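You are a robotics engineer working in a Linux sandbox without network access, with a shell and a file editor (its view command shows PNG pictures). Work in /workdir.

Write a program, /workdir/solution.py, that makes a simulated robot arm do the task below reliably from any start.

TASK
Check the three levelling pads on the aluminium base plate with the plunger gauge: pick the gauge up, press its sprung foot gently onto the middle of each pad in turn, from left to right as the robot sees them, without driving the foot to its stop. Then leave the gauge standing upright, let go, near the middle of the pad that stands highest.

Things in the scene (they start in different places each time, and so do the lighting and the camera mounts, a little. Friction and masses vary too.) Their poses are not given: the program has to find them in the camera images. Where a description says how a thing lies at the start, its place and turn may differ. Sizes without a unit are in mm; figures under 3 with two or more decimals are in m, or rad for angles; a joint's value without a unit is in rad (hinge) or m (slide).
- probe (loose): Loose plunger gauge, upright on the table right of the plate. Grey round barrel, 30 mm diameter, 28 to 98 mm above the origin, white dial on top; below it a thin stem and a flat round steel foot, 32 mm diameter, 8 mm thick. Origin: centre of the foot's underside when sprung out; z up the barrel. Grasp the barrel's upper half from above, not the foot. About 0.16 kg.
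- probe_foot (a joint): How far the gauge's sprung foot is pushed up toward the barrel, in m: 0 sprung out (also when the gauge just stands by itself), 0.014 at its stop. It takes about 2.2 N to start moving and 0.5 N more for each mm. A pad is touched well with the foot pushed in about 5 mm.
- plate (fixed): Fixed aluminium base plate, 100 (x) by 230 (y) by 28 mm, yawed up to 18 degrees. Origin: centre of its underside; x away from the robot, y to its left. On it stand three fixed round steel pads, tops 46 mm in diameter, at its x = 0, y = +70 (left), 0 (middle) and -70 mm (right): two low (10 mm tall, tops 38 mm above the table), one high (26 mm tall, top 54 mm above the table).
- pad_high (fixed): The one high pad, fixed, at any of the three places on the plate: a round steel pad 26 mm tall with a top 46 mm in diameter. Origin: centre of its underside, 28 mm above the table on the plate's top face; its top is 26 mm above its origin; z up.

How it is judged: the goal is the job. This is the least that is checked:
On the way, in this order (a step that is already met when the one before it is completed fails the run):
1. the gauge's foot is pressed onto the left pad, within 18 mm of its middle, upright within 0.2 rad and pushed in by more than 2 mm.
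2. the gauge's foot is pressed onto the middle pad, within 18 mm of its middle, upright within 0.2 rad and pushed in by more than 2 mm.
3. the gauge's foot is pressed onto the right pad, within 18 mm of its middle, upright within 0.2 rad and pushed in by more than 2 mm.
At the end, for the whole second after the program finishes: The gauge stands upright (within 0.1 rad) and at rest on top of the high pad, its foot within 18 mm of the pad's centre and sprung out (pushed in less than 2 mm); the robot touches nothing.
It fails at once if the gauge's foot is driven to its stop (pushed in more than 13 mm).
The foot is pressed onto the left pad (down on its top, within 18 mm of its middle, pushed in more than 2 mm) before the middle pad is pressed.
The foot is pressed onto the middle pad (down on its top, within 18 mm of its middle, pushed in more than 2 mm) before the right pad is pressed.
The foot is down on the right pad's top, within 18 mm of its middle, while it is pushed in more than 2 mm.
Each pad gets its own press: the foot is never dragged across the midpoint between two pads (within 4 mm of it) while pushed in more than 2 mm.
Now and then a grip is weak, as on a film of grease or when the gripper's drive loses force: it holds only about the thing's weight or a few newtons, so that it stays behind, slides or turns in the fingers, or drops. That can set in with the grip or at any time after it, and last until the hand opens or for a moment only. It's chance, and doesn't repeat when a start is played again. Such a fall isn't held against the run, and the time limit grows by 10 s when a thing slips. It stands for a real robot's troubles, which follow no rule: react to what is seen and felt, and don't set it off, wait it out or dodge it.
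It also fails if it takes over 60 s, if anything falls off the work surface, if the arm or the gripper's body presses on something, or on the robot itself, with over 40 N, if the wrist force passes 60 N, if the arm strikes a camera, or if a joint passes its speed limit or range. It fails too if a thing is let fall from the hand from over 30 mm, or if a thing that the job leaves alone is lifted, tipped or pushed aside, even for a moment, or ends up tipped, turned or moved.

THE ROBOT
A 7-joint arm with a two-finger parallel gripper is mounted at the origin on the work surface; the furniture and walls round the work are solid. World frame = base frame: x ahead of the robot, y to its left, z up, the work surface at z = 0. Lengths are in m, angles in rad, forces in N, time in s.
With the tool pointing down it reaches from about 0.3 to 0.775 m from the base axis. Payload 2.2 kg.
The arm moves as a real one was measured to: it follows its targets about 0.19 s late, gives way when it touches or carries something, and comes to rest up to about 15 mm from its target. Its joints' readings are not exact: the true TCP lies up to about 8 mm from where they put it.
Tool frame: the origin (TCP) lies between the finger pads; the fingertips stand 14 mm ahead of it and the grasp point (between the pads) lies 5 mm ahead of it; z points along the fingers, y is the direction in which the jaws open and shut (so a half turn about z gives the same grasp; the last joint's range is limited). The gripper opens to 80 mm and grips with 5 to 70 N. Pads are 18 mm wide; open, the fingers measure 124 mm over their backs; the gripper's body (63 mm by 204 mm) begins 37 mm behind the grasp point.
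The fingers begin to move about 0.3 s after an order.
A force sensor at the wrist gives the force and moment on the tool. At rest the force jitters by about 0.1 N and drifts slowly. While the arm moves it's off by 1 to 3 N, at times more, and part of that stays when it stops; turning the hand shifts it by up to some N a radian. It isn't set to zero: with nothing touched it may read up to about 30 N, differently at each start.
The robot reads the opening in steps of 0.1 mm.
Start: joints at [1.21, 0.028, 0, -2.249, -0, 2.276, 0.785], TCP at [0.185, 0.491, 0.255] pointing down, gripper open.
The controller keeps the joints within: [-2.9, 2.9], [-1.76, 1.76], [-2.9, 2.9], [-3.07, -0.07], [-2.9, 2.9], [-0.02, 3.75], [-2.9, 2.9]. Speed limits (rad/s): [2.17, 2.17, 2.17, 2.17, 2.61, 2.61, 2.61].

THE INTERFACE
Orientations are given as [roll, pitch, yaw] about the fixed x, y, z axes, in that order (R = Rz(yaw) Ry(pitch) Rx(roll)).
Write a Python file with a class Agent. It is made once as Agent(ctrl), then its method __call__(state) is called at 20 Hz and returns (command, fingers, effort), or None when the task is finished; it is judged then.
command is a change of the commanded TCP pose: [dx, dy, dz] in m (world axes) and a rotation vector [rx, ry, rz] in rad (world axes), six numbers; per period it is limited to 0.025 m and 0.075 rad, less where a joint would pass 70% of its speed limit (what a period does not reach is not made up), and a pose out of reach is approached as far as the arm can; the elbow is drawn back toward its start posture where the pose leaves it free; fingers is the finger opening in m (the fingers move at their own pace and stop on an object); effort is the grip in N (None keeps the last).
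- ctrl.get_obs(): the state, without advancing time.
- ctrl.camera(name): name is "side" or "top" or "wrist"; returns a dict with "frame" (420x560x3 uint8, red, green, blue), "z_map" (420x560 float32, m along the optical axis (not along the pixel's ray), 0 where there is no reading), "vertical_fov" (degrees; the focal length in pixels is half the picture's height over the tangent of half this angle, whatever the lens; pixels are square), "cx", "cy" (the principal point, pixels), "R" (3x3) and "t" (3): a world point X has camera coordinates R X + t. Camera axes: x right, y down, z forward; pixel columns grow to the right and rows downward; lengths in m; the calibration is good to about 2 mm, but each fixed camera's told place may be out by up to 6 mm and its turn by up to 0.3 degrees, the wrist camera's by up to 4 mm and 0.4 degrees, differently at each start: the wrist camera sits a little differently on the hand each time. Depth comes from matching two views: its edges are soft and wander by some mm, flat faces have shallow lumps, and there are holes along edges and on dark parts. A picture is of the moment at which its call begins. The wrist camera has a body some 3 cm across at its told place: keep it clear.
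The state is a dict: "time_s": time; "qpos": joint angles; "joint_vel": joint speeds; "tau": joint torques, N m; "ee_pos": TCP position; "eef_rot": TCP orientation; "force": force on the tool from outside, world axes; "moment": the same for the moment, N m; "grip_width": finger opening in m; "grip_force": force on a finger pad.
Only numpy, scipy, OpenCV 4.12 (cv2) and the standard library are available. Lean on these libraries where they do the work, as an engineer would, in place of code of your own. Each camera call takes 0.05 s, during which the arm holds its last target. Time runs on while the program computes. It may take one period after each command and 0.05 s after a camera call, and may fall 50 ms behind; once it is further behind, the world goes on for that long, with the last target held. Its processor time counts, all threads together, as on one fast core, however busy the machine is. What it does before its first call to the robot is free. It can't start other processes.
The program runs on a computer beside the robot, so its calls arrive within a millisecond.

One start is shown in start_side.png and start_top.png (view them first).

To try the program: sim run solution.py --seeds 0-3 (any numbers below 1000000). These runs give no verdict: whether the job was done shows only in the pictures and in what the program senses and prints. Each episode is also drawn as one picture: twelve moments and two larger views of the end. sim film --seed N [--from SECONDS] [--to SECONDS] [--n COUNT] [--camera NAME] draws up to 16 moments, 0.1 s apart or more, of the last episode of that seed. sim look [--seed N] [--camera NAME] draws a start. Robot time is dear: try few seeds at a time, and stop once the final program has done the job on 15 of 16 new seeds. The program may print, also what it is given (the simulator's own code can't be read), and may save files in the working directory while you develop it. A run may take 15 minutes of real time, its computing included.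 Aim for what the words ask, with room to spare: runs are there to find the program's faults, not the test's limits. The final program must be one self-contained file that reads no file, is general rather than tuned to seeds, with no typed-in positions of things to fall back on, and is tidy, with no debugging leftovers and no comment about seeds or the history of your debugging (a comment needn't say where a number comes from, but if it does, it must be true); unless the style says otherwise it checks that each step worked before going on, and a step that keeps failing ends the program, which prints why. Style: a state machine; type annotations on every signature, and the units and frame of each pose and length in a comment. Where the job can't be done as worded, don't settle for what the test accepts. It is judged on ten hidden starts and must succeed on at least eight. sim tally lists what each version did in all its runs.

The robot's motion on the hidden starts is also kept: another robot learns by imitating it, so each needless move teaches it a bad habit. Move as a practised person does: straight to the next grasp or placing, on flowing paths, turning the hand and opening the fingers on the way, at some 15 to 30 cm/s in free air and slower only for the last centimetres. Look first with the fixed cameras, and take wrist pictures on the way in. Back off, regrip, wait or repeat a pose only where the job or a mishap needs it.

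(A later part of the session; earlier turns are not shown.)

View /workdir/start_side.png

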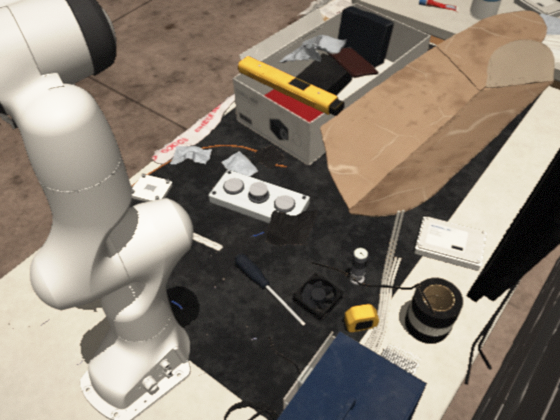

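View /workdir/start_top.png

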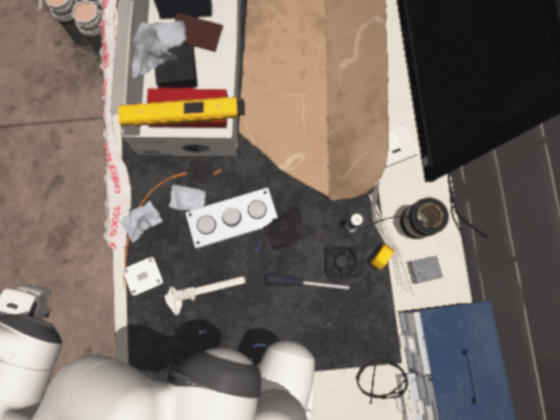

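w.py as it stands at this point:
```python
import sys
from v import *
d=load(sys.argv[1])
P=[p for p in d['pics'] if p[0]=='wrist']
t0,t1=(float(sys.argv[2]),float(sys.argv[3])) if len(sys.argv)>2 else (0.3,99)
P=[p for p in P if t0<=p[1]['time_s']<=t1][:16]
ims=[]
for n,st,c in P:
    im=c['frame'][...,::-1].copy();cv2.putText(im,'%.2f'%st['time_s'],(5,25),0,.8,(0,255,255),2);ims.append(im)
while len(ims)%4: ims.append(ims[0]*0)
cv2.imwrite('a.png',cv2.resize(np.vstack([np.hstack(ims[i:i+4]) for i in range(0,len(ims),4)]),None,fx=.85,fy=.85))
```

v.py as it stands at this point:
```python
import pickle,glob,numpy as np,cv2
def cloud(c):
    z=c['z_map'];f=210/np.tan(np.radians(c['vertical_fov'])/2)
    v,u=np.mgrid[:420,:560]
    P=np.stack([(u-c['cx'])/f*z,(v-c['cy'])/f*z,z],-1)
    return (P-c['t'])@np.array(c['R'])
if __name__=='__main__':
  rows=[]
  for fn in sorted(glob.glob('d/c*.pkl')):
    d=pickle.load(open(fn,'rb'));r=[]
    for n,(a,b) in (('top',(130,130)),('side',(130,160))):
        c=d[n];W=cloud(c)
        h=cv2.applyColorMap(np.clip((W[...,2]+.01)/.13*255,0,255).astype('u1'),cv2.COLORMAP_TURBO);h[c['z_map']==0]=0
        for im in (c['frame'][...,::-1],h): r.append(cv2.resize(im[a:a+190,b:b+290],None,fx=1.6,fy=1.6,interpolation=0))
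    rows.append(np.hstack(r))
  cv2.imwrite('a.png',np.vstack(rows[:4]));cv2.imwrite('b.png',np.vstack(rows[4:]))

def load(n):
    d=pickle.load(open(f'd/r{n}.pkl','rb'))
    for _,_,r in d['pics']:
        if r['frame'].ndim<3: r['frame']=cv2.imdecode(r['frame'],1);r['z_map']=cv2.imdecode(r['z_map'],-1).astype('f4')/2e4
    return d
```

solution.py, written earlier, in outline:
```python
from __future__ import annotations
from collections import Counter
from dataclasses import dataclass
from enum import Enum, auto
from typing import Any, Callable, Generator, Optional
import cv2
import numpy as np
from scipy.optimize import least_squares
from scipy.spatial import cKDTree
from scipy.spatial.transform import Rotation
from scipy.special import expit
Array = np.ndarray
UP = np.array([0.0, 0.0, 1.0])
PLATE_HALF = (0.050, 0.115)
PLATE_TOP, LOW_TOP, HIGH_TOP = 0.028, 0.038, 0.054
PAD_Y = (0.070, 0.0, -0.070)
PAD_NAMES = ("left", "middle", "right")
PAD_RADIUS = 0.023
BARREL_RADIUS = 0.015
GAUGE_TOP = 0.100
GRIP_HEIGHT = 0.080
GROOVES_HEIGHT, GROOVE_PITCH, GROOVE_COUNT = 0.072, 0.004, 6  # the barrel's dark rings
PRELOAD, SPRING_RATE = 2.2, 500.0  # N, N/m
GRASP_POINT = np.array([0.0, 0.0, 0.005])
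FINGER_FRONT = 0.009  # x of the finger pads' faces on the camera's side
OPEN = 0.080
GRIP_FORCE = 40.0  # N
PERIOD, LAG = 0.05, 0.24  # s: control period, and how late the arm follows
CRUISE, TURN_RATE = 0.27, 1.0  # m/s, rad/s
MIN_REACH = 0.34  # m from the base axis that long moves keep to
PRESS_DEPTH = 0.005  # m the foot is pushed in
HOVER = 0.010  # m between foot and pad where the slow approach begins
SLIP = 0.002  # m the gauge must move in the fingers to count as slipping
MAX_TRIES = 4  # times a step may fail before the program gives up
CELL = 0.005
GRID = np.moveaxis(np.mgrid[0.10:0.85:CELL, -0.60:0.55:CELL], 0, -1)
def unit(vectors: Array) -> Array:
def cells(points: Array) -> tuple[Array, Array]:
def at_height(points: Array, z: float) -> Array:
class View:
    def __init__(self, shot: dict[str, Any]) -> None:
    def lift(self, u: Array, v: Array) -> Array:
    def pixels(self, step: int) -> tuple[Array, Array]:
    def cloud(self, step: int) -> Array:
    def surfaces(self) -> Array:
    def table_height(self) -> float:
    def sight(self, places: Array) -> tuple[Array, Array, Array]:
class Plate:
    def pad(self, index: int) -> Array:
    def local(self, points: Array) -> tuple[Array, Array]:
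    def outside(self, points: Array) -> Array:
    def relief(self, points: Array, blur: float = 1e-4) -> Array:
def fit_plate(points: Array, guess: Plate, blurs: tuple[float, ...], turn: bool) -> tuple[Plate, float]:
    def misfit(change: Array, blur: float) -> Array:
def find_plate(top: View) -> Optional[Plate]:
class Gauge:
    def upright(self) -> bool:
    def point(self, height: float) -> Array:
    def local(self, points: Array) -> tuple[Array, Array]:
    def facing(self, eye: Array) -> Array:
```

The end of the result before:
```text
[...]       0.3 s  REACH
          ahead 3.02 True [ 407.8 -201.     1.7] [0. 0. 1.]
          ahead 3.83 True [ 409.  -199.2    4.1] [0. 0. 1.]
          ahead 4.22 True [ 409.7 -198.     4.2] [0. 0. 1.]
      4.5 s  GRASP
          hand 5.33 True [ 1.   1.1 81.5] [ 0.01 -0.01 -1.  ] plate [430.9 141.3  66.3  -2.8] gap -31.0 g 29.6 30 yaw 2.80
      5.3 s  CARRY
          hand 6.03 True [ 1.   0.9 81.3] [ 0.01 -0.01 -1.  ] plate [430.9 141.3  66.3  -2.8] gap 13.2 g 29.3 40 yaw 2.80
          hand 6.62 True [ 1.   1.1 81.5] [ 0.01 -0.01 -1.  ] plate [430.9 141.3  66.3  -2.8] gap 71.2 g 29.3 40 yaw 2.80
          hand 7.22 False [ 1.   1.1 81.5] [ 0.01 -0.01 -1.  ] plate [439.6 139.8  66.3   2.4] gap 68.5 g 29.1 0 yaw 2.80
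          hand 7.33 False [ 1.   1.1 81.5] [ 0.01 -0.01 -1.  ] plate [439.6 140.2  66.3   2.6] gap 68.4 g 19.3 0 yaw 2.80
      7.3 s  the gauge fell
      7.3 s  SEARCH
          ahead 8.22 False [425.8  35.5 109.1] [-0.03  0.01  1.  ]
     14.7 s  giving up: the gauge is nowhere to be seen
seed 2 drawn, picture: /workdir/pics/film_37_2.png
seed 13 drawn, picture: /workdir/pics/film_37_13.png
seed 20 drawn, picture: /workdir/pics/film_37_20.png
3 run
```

```bash
cd /workdir; for s in 2 20 13; do python3 w.py $s 7 26; cp a.png w$s.png; done; python3 -c "
import cv2,numpy as np
cv2.imwrite('a.png',np.vstack([cv2.imread('w2.png'),cv2.imread('w20.png')]))"
```

View /workdir/a.png

View /workdir/w13.png

View /workdir/pics/film_37_2.png

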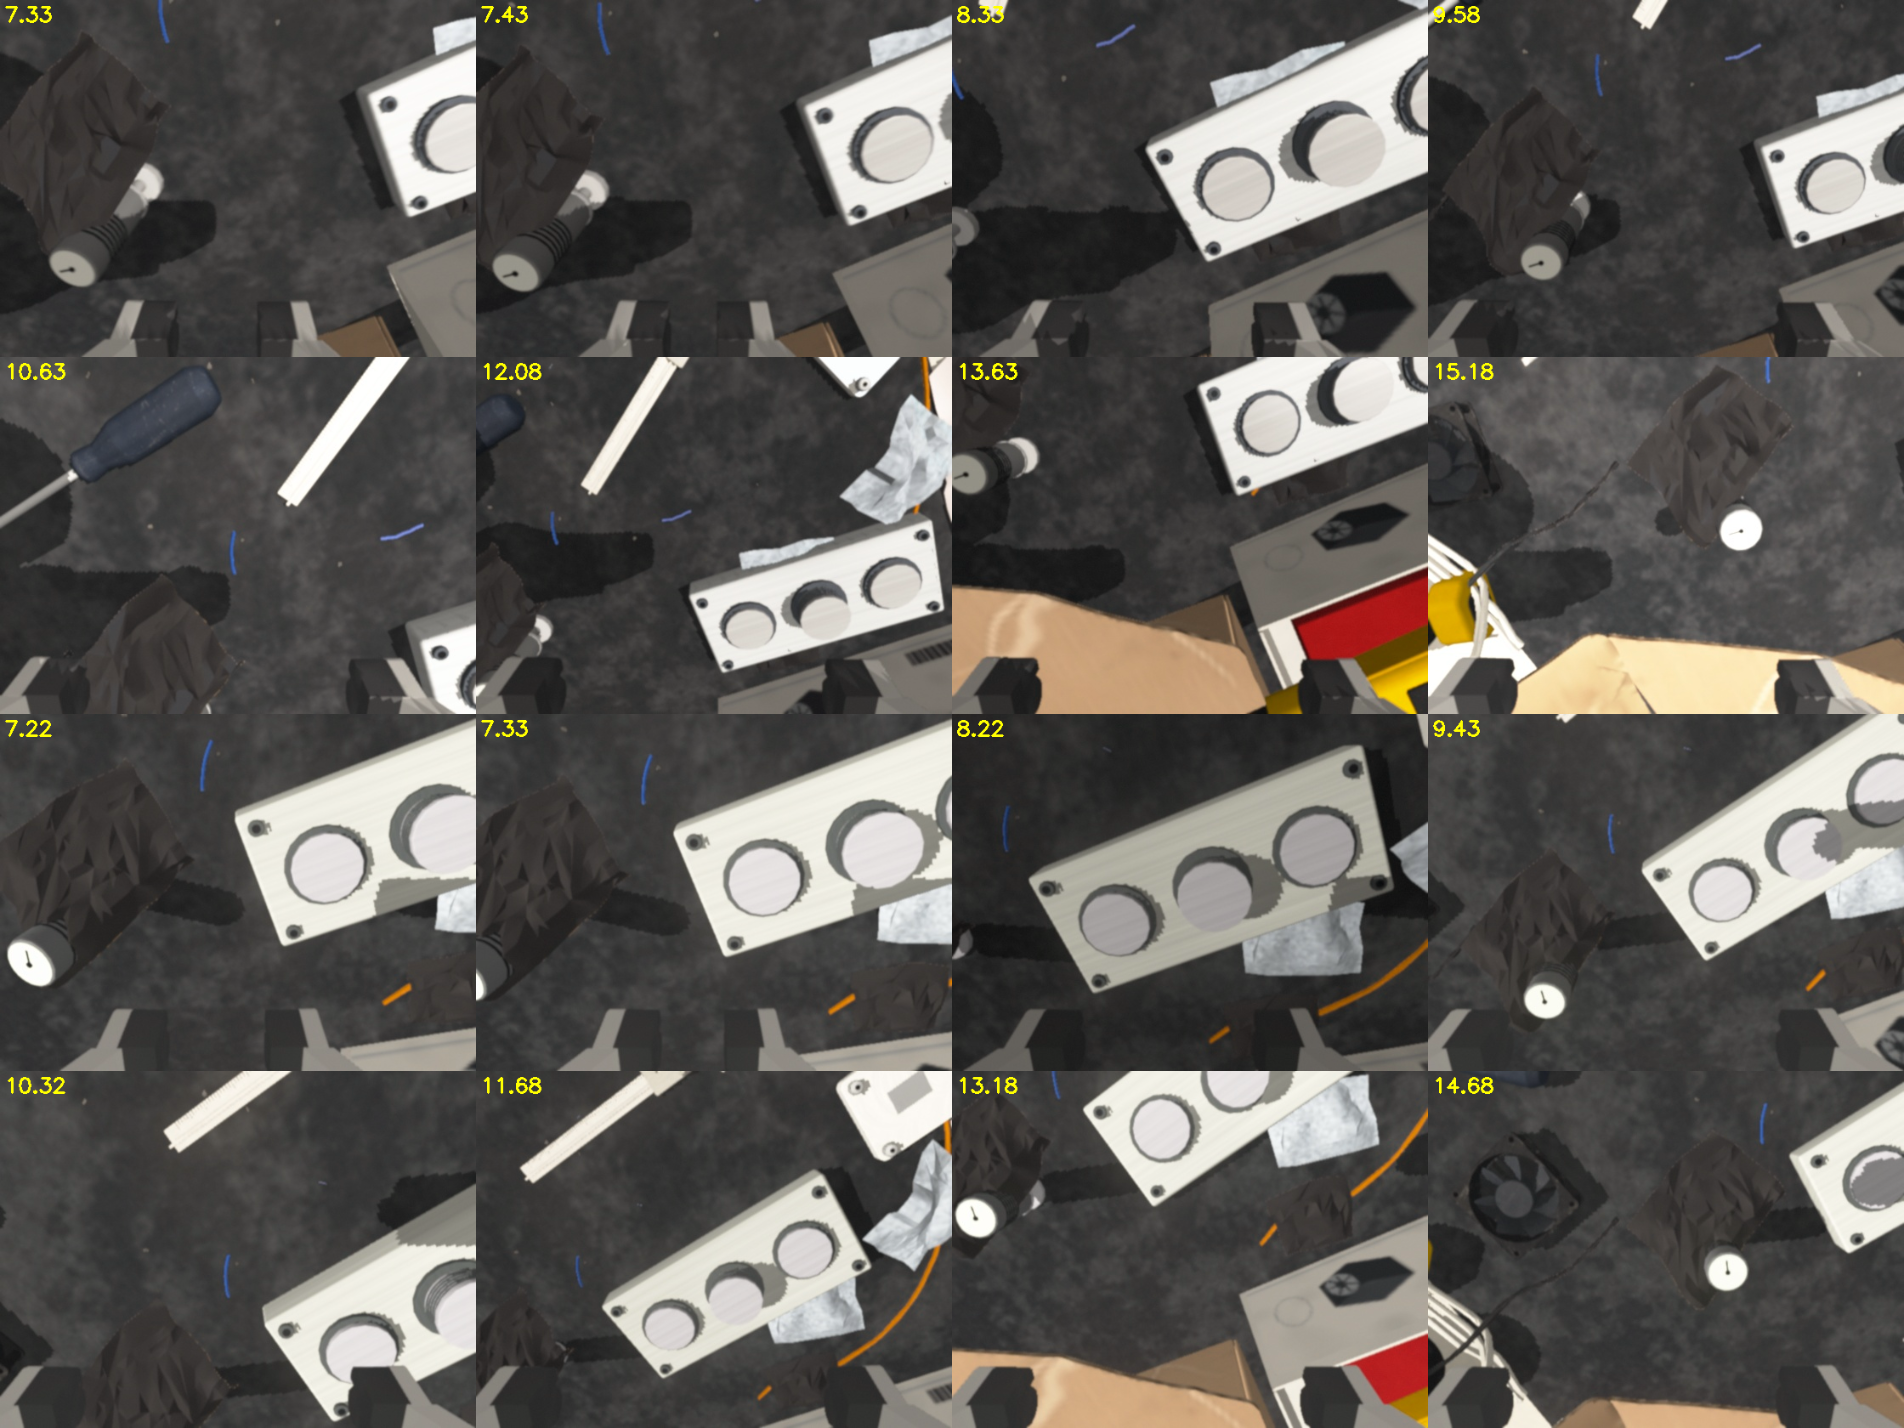

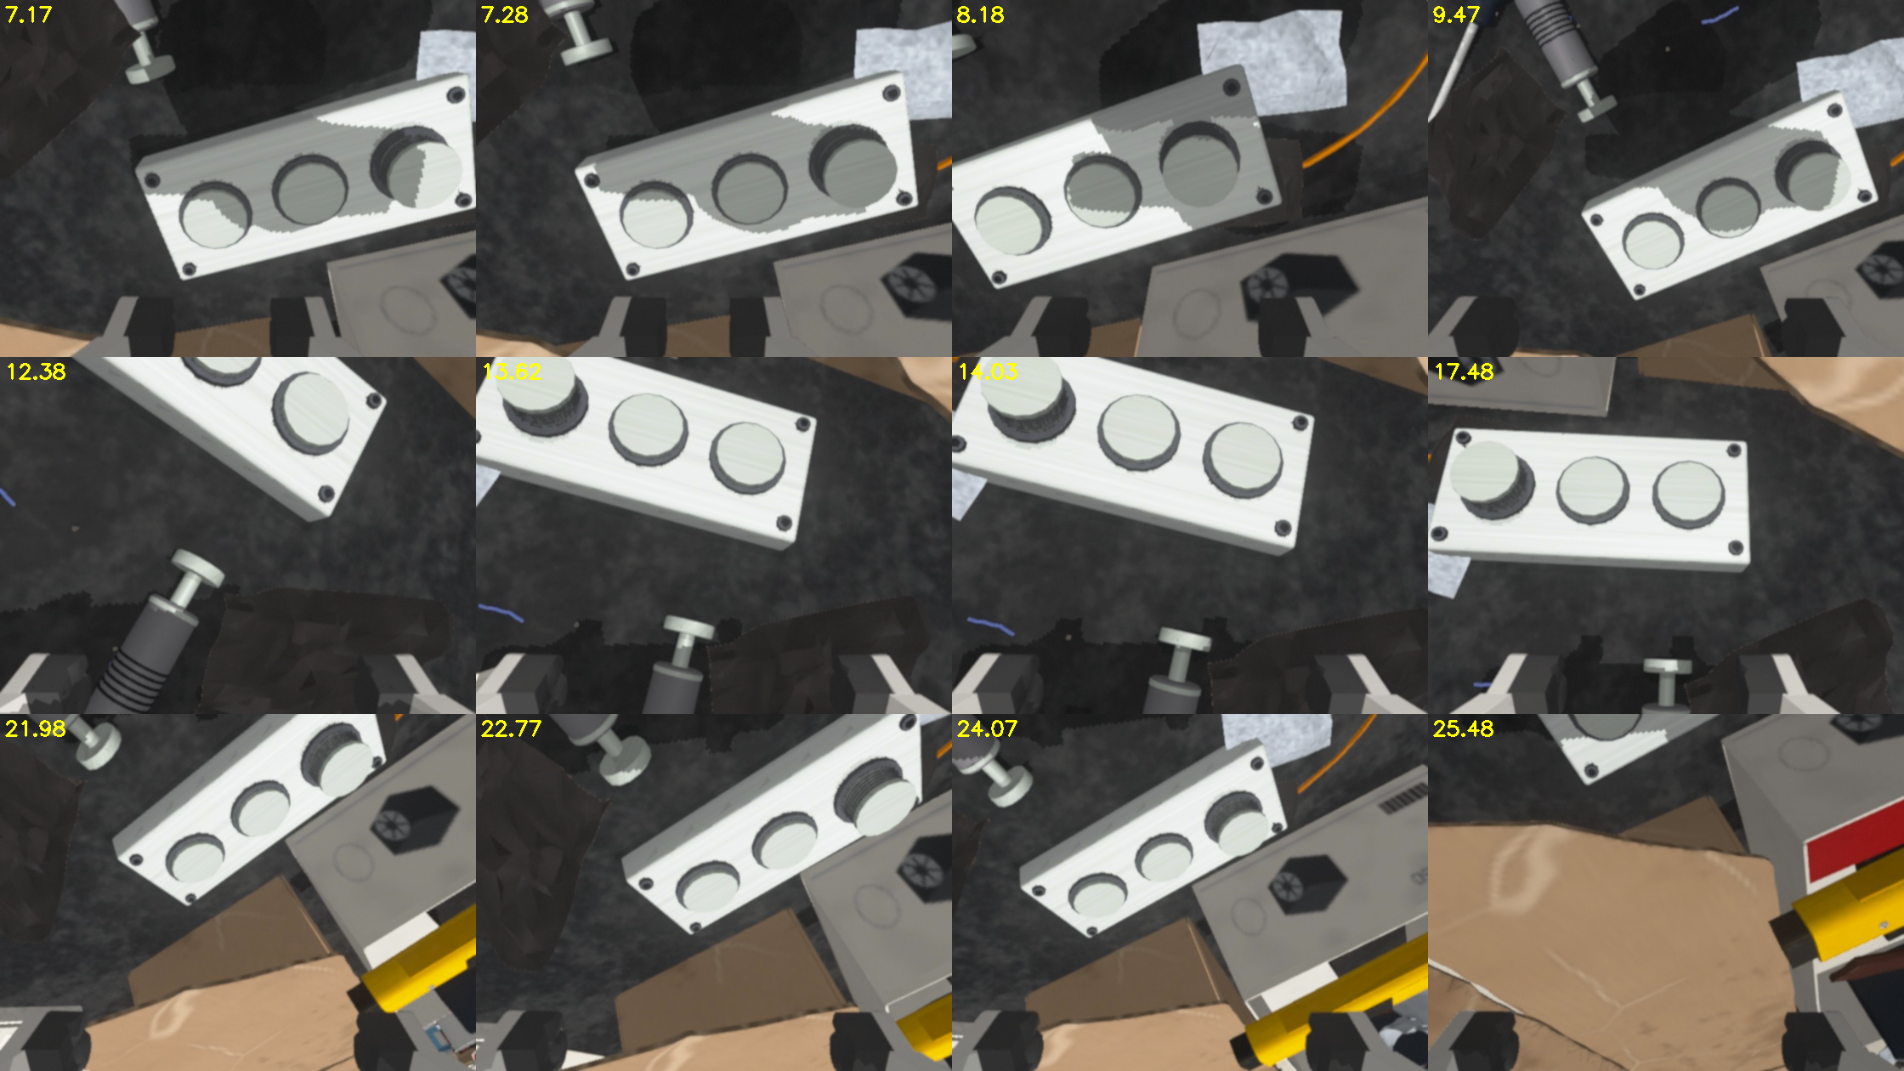

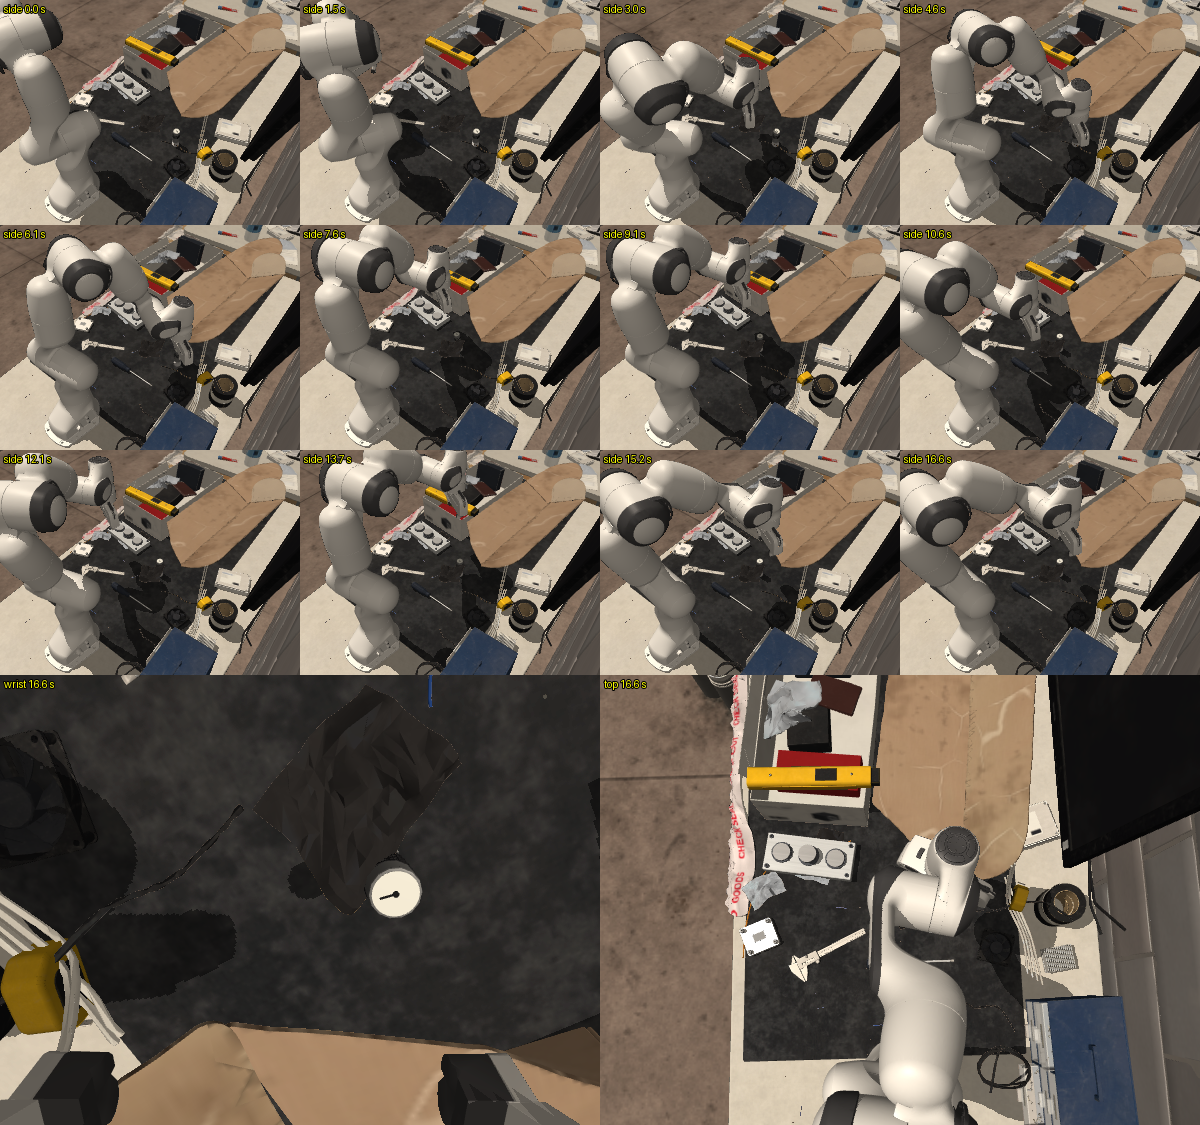

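```bash
cd /workdir; python3 - <<'E'
from v import *
from solution import *
np.set_printoptions(linewidth=200,suppress=True)
d=load(13)
for l in d['log'][::6]:
    if 9<l['time_s']<22: print('%.1f'%l['time_s'],l['ee_pos'].round(3),l['ref'].round(2),l['qpos'].round(2),l['trim'].round(2))
def fk(q):
    T=np.eye(4)
    for (a,dd,al),t in zip([(0,.333,0),(0,0,-1),(0,.316,1),(.0825,0,1),(-.0825,.384,-1),(0,0,1),(.088,0,1)],q):
        X=np.eye(4);X[:3,:3]=Rotation.from_euler('XZ',[al*np.pi/2,t]).as_matrix();X[:3,3]=np.array([a,0,0])+X[:3,2]*dd;T=T@X
    return T
for l in d['log'][::150]:
    T=fk(l['qpos']);print(T[:3,:3].T@(l['ee_pos']-T[:3,3]),(Rotation.from_matrix(T[:3,:3]).inv()*Rotation.from_euler('xyz',l['eef_rot'])).as_rotvec())
E
```

```text
9.1 [0.49  0.047 0.232] [ 0.48  0.06  0.24  2.62 -0.    0.  ] [ 0.18 -0.01 -0.08 -2.36 -0.02  2.32 -1.69] [ 0.   -0.   -0.   -0.    0.02 -0.01]
9.4 [0.466 0.035 0.24 ] [ 0.46  0.04  0.24  2.6  -0.    0.  ] [ 0.16 -0.1  -0.09 -2.44 -0.02  2.32 -1.7 ] [-0. -0. -0.  0.  0.  0.]
9.8 [0.461 0.037 0.239] [ 0.46  0.04  0.24  2.6  -0.   -0.  ] [ 0.16 -0.11 -0.08 -2.46 -0.02  2.33 -1.7 ] [-0.   -0.   -0.    0.01 -0.01  0.01]
10.1 [0.457 0.036 0.229] [ 0.45  0.03  0.23  2.49 -0.   -0.03] [ 0.15 -0.13 -0.07 -2.53 -0.02  2.43 -1.58] [-0.   -0.   -0.    0.01 -0.01  0.01]
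10.4 [0.443 0.035 0.213] [ 0.44  0.03  0.22  2.21 -0.01 -0.12] [ 0.11 -0.16 -0.03 -2.64 -0.02  2.6  -1.3 ] [-0.   -0.   -0.    0.01 -0.01  0.01]
10.7 [0.429 0.033 0.198] [ 0.43  0.03  0.2   1.92 -0.02 -0.2 ] [ 0.05 -0.18  0.03 -2.75 -0.02  2.78 -1.01] [-0.   -0.   -0.    0.01 -0.01  0.01]
11.0 [0.414 0.03  0.183] [ 0.41  0.03  0.19  1.63 -0.03 -0.28] [-0.03 -0.19  0.11 -2.85 -0.04  2.96 -0.7 ] [-0.   -0.   -0.    0.01 -0.01  0.02]
11.3 [0.398 0.028 0.172] [ 0.4   0.02  0.17  1.34 -0.03 -0.37] [-0.2  -0.18  0.28 -2.95 -0.06  3.16 -0.39] [-0.   -0.   -0.    0.   -0.    0.02]
11.6 [0.383 0.024 0.159] [ 0.39  0.02  0.16  1.06 -0.04 -0.45] [-0.42 -0.14  0.56 -3.03  0.09  3.38 -0.2 ] [-0.   -0.   -0.    0.   -0.    0.02]
11.9 [0.373 0.022 0.146] [ 0.37  0.02  0.14  0.77 -0.05 -0.54] [-0.49 -0.02  0.69 -3.07  0.3   3.61 -0.11] [-0.   -0.   -0.    0.   -0.    0.02]
12.2 [0.369 0.013 0.134] [ 0.36  0.02  0.13  0.48 -0.06 -0.62] [-0.48  0.09  0.66 -3.07  0.35  3.73 -0.01] [-0.   -0.   -0.    0.   -0.    0.02]
12.5 [0.373 0.015 0.134] [ 0.35  0.01  0.11  0.14 -0.07 -0.72] [-0.02  0.09  0.18 -3.06  0.25  3.75  0.24] [-0.   -0.   -0.    0.01 -0.01  0.01]
12.8 [0.381 0.016 0.142] [ 0.34  0.01  0.1  -0.07 -0.07 -0.78] [ 0.24  0.08 -0.11 -3.06  0.17  3.75  0.43] [-0.01 -0.   -0.    0.03 -0.03 -0.01]
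13.1 [0.384 0.016 0.148] [ 0.33  0.01  0.09 -0.09 -0.07 -0.79] [ 0.32  0.06 -0.2  -3.06  0.14  3.75  0.5 ] [-0.01 -0.01 -0.01  0.06 -0.06 -0.04]
13.4 [0.387 0.013 0.154] [ 0.33  0.01  0.09 -0.09 -0.07 -0.79] [ 0.38  0.04 -0.28 -3.06  0.12  3.75  0.56] [-0.01 -0.01 -0.01  0.09 -0.08 -0.07]
13.8 [0.391 0.02  0.153] [ 0.33  0.02  0.05 -0.09 -0.07 -0.79] [ 0.57  0.06 -0.48 -3.05  0.05  3.75  0.65] [-0.02 -0.01 -0.01  0.1  -0.09 -0.08]
14.1 [0.397 0.025 0.145] [ 0.33  0.02  0.02 -0.09 -0.06 -0.79] [ 0.62  0.11 -0.52 -3.02  0.03  3.75  0.72] [-0.02 -0.01 -0.01  0.12 -0.12 -0.1 ]
14.4 [0.399 0.022 0.146] [ 0.33  0.02  0.02 -0.09 -0.06 -0.79] [ 0.62  0.11 -0.53 -3.02  0.03  3.75  0.74] [-0.03 -0.01 -0.02  0.16 -0.16 -0.14]
14.7 [0.403 0.02  0.154] [ 0.33  0.02  0.02 -0.09 -0.06 -0.79] [ 0.63  0.09 -0.55 -3.02  0.03  3.75  0.77] [-0.03 -0.01 -0.02  0.19 -0.19 -0.17]
15.0 [0.404 0.021 0.164] [ 0.33  0.02  0.02 -0.09 -0.06 -0.79] [ 0.66  0.05 -0.58 -3.02  0.04  3.75  0.79] [-0.03 -0.02 -0.03  0.22 -0.23 -0.21]
15.3 [0.406 0.02  0.172] [ 0.33  0.02  0.02 -0.09 -0.06 -0.79] [ 0.68  0.02 -0.58 -3.03  0.09  3.75  0.8 ] [-0.03 -0.02 -0.03  0.23 -0.24 -0.24]
15.6 [0.406 0.019 0.173] [ 0.33  0.02  0.02 -0.09 -0.06 -0.79] [ 0.68  0.02 -0.57 -3.03  0.11  3.75  0.8 ] [-0.03 -0.02 -0.03  0.22 -0.24 -0.24]
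15.9 [0.406 0.02  0.173] [ 0.33  0.02  0.02 -0.09 -0.06 -0.79] [ 0.68  0.02 -0.57 -3.03  0.12  3.75  0.8 ] [-0.03 -0.02 -0.03  0.22 -0.24 -0.24]
16.2 [0.406 0.021 0.173] [ 0.33  0.02  0.02 -0.09 -0.06 -0.79] [ 0.68  0.02 -0.57 -3.03  0.13  3.75  0.8 ] [-0.03 -0.02 -0.03  0.21 -0.24 -0.24]
16.5 [0.405 0.021 0.173] [ 0.33  0.02  0.02 -0.09 -0.06 -0.79] [ 0.69  0.02 -0.56 -3.03  0.14  3.75  0.8 ] [-0.03 -0.02 -0.03  0.21 -0.24 -0.24]
16.8 [0.405 0.021 0.173] [ 0.33  0.02  0.02 -0.09 -0.06 -0.79] [ 0.69  0.02 -0.56 -3.03  0.15  3.75  0.8 ] [-0.03 -0.02 -0.03  0.21 -0.24 -0.24]
17.1 [0.405 0.021 0.173] [ 0.33  0.02  0.02 -0.09 -0.06 -0.79] [ 0.69  0.02 -0.56 -3.03  0.16  3.75  0.8 ] [-0.03 -0.02 -0.03  0.2  -0.24 -0.24]
17.4 [0.405 0.02  0.173] [ 0.33  0.02  0.02 -0.09 -0.06 -0.79] [ 0.69  0.02 -0.56 -3.03  0.18  3.75  0.78] [-0.03 -0.02 -0.03  0.2  -0.24 -0.24]
17.8 [0.405 0.018 0.174] [ 0.33  0.02  0.02 -0.09 -0.06 -0.79] [ 0.7   0.02 -0.55 -3.03  0.21  3.75  0.76] [-0.03 -0.02 -0.03  0.2  -0.24 -0.24]
18.1 [0.405 0.018 0.199] [ 0.33  0.02  0.06 -0.09 -0.06 -0.79] [ 0.68 -0.11 -0.4  -3.    0.61  3.65  0.45] [-0.03 -0.02 -0.03  0.2  -0.24 -0.24]
18.4 [0.404 0.016 0.241] [ 0.33  0.02  0.13 -0.09 -0.06 -0.79] [ 0.45 -0.27 -0.06 -2.92  1.16  3.49 -0.01] [-0.03 -0.02 -0.03  0.2  -0.24 -0.24]
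18.7 [0.401 0.002 0.265] [ 0.33  0.02  0.21 -0.09 -0.06 -0.79] [ 0.35 -0.31  0.03 -2.8   1.66  3.46 -0.54] [-0.03 -0.02 -0.03  0.21 -0.24 -0.24]
19.0 [0.404 0.004 0.276] [ 0.34  0.02  0.22 -0.01 -0.06 -0.77] [ 0.54 -0.31 -0.18 -2.68  1.95  3.51 -1.  ] [-0.03 -0.01 -0.03  0.21 -0.24 -0.24]
19.3 [0.403 0.007 0.28 ] [ 0.34  0.02  0.22  0.25 -0.06 -0.69] [ 0.74 -0.28 -0.37 -2.59  2.12  3.62 -1.45] [-0.03 -0.01 -0.03  0.22 -0.24 -0.24]
19.6 [0.405 0.008 0.281] [ 0.34  0.02  0.22  0.54 -0.05 -0.61] [ 0.83 -0.23 -0.46 -2.52  2.2   3.69 -1.82] [-0.03 -0.01 -0.03  0.22 -0.24 -0.24]
19.9 [0.406 0.011 0.283] [ 0.34  0.02  0.23  0.83 -0.04 -0.52] [ 0.79 -0.19 -0.42 -2.47  2.27  3.73 -2.16] [-0.03 -0.01 -0.03  0.22 -0.24 -0.24]
20.2 [0.408 0.011 0.285] [ 0.34  0.02  0.23  1.12 -0.04 -0.44] [ 0.62 -0.16 -0.26 -2.44  2.31  3.73 -2.5 ] [-0.03 -0.01 -0.03  0.23 -0.24 -0.24]
20.5 [0.409 0.009 0.285] [ 0.34  0.02  0.23  1.4  -0.03 -0.35] [ 0.6  -0.15 -0.24 -2.44  2.32  3.73 -2.8 ] [-0.03 -0.01 -0.03  0.23 -0.23 -0.24]
20.8 [0.417 0.006 0.277] [ 0.34  0.02  0.23  1.69 -0.02 -0.27] [ 0.95 -0.16 -0.56 -2.47  2.16  3.73 -2.86] [-0.03 -0.01 -0.03  0.24 -0.23 -0.23]
21.1 [0.414 0.011 0.258] [ 0.34  0.02  0.24  1.98 -0.01 -0.18] [ 1.27 -0.23 -0.84 -2.59  1.88  3.73 -2.86] [-0.03 -0.01 -0.03  0.24 -0.23 -0.23]
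21.4 [0.406 0.017 0.235] [ 0.34  0.02  0.24  2.27 -0.01 -0.1 ] [ 1.38 -0.32 -0.94 -2.73  1.62  3.71 -2.86] [-0.03 -0.01 -0.03  0.24 -0.22 -0.23]
21.7 [0.403 0.027 0.236] [ 0.34  0.02  0.24  2.53 -0.   -0.02] [ 1.02 -0.3  -0.6  -2.8   1.54  3.54 -2.86] [-0.03 -0.01 -0.03  0.24 -0.21 -0.22]
22.0 [0.403 0.024 0.236] [0.34 0.02 0.24 2.6  0.   0.  ] [ 0.62 -0.26 -0.23 -2.82  1.53  3.43 -2.86] [-0.03 -0.02 -0.03  0.21 -0.18 -0.19]
[-0.     -0.      0.2056] [ 0.         -0.         -0.78539701]
[0.     0.     0.2056] [-0.          0.         -0.78539701]
[-0.     -0.      0.2056] [ 0.         -0.         -0.78539701]
[0.     0.     0.2056] [-0.          0.         -0.78539701]
[0.     0.     0.2056] [-0.          0.         -0.78539701]
[0.     0.     0.2056] [-0.          0.         -0.78539701]
```

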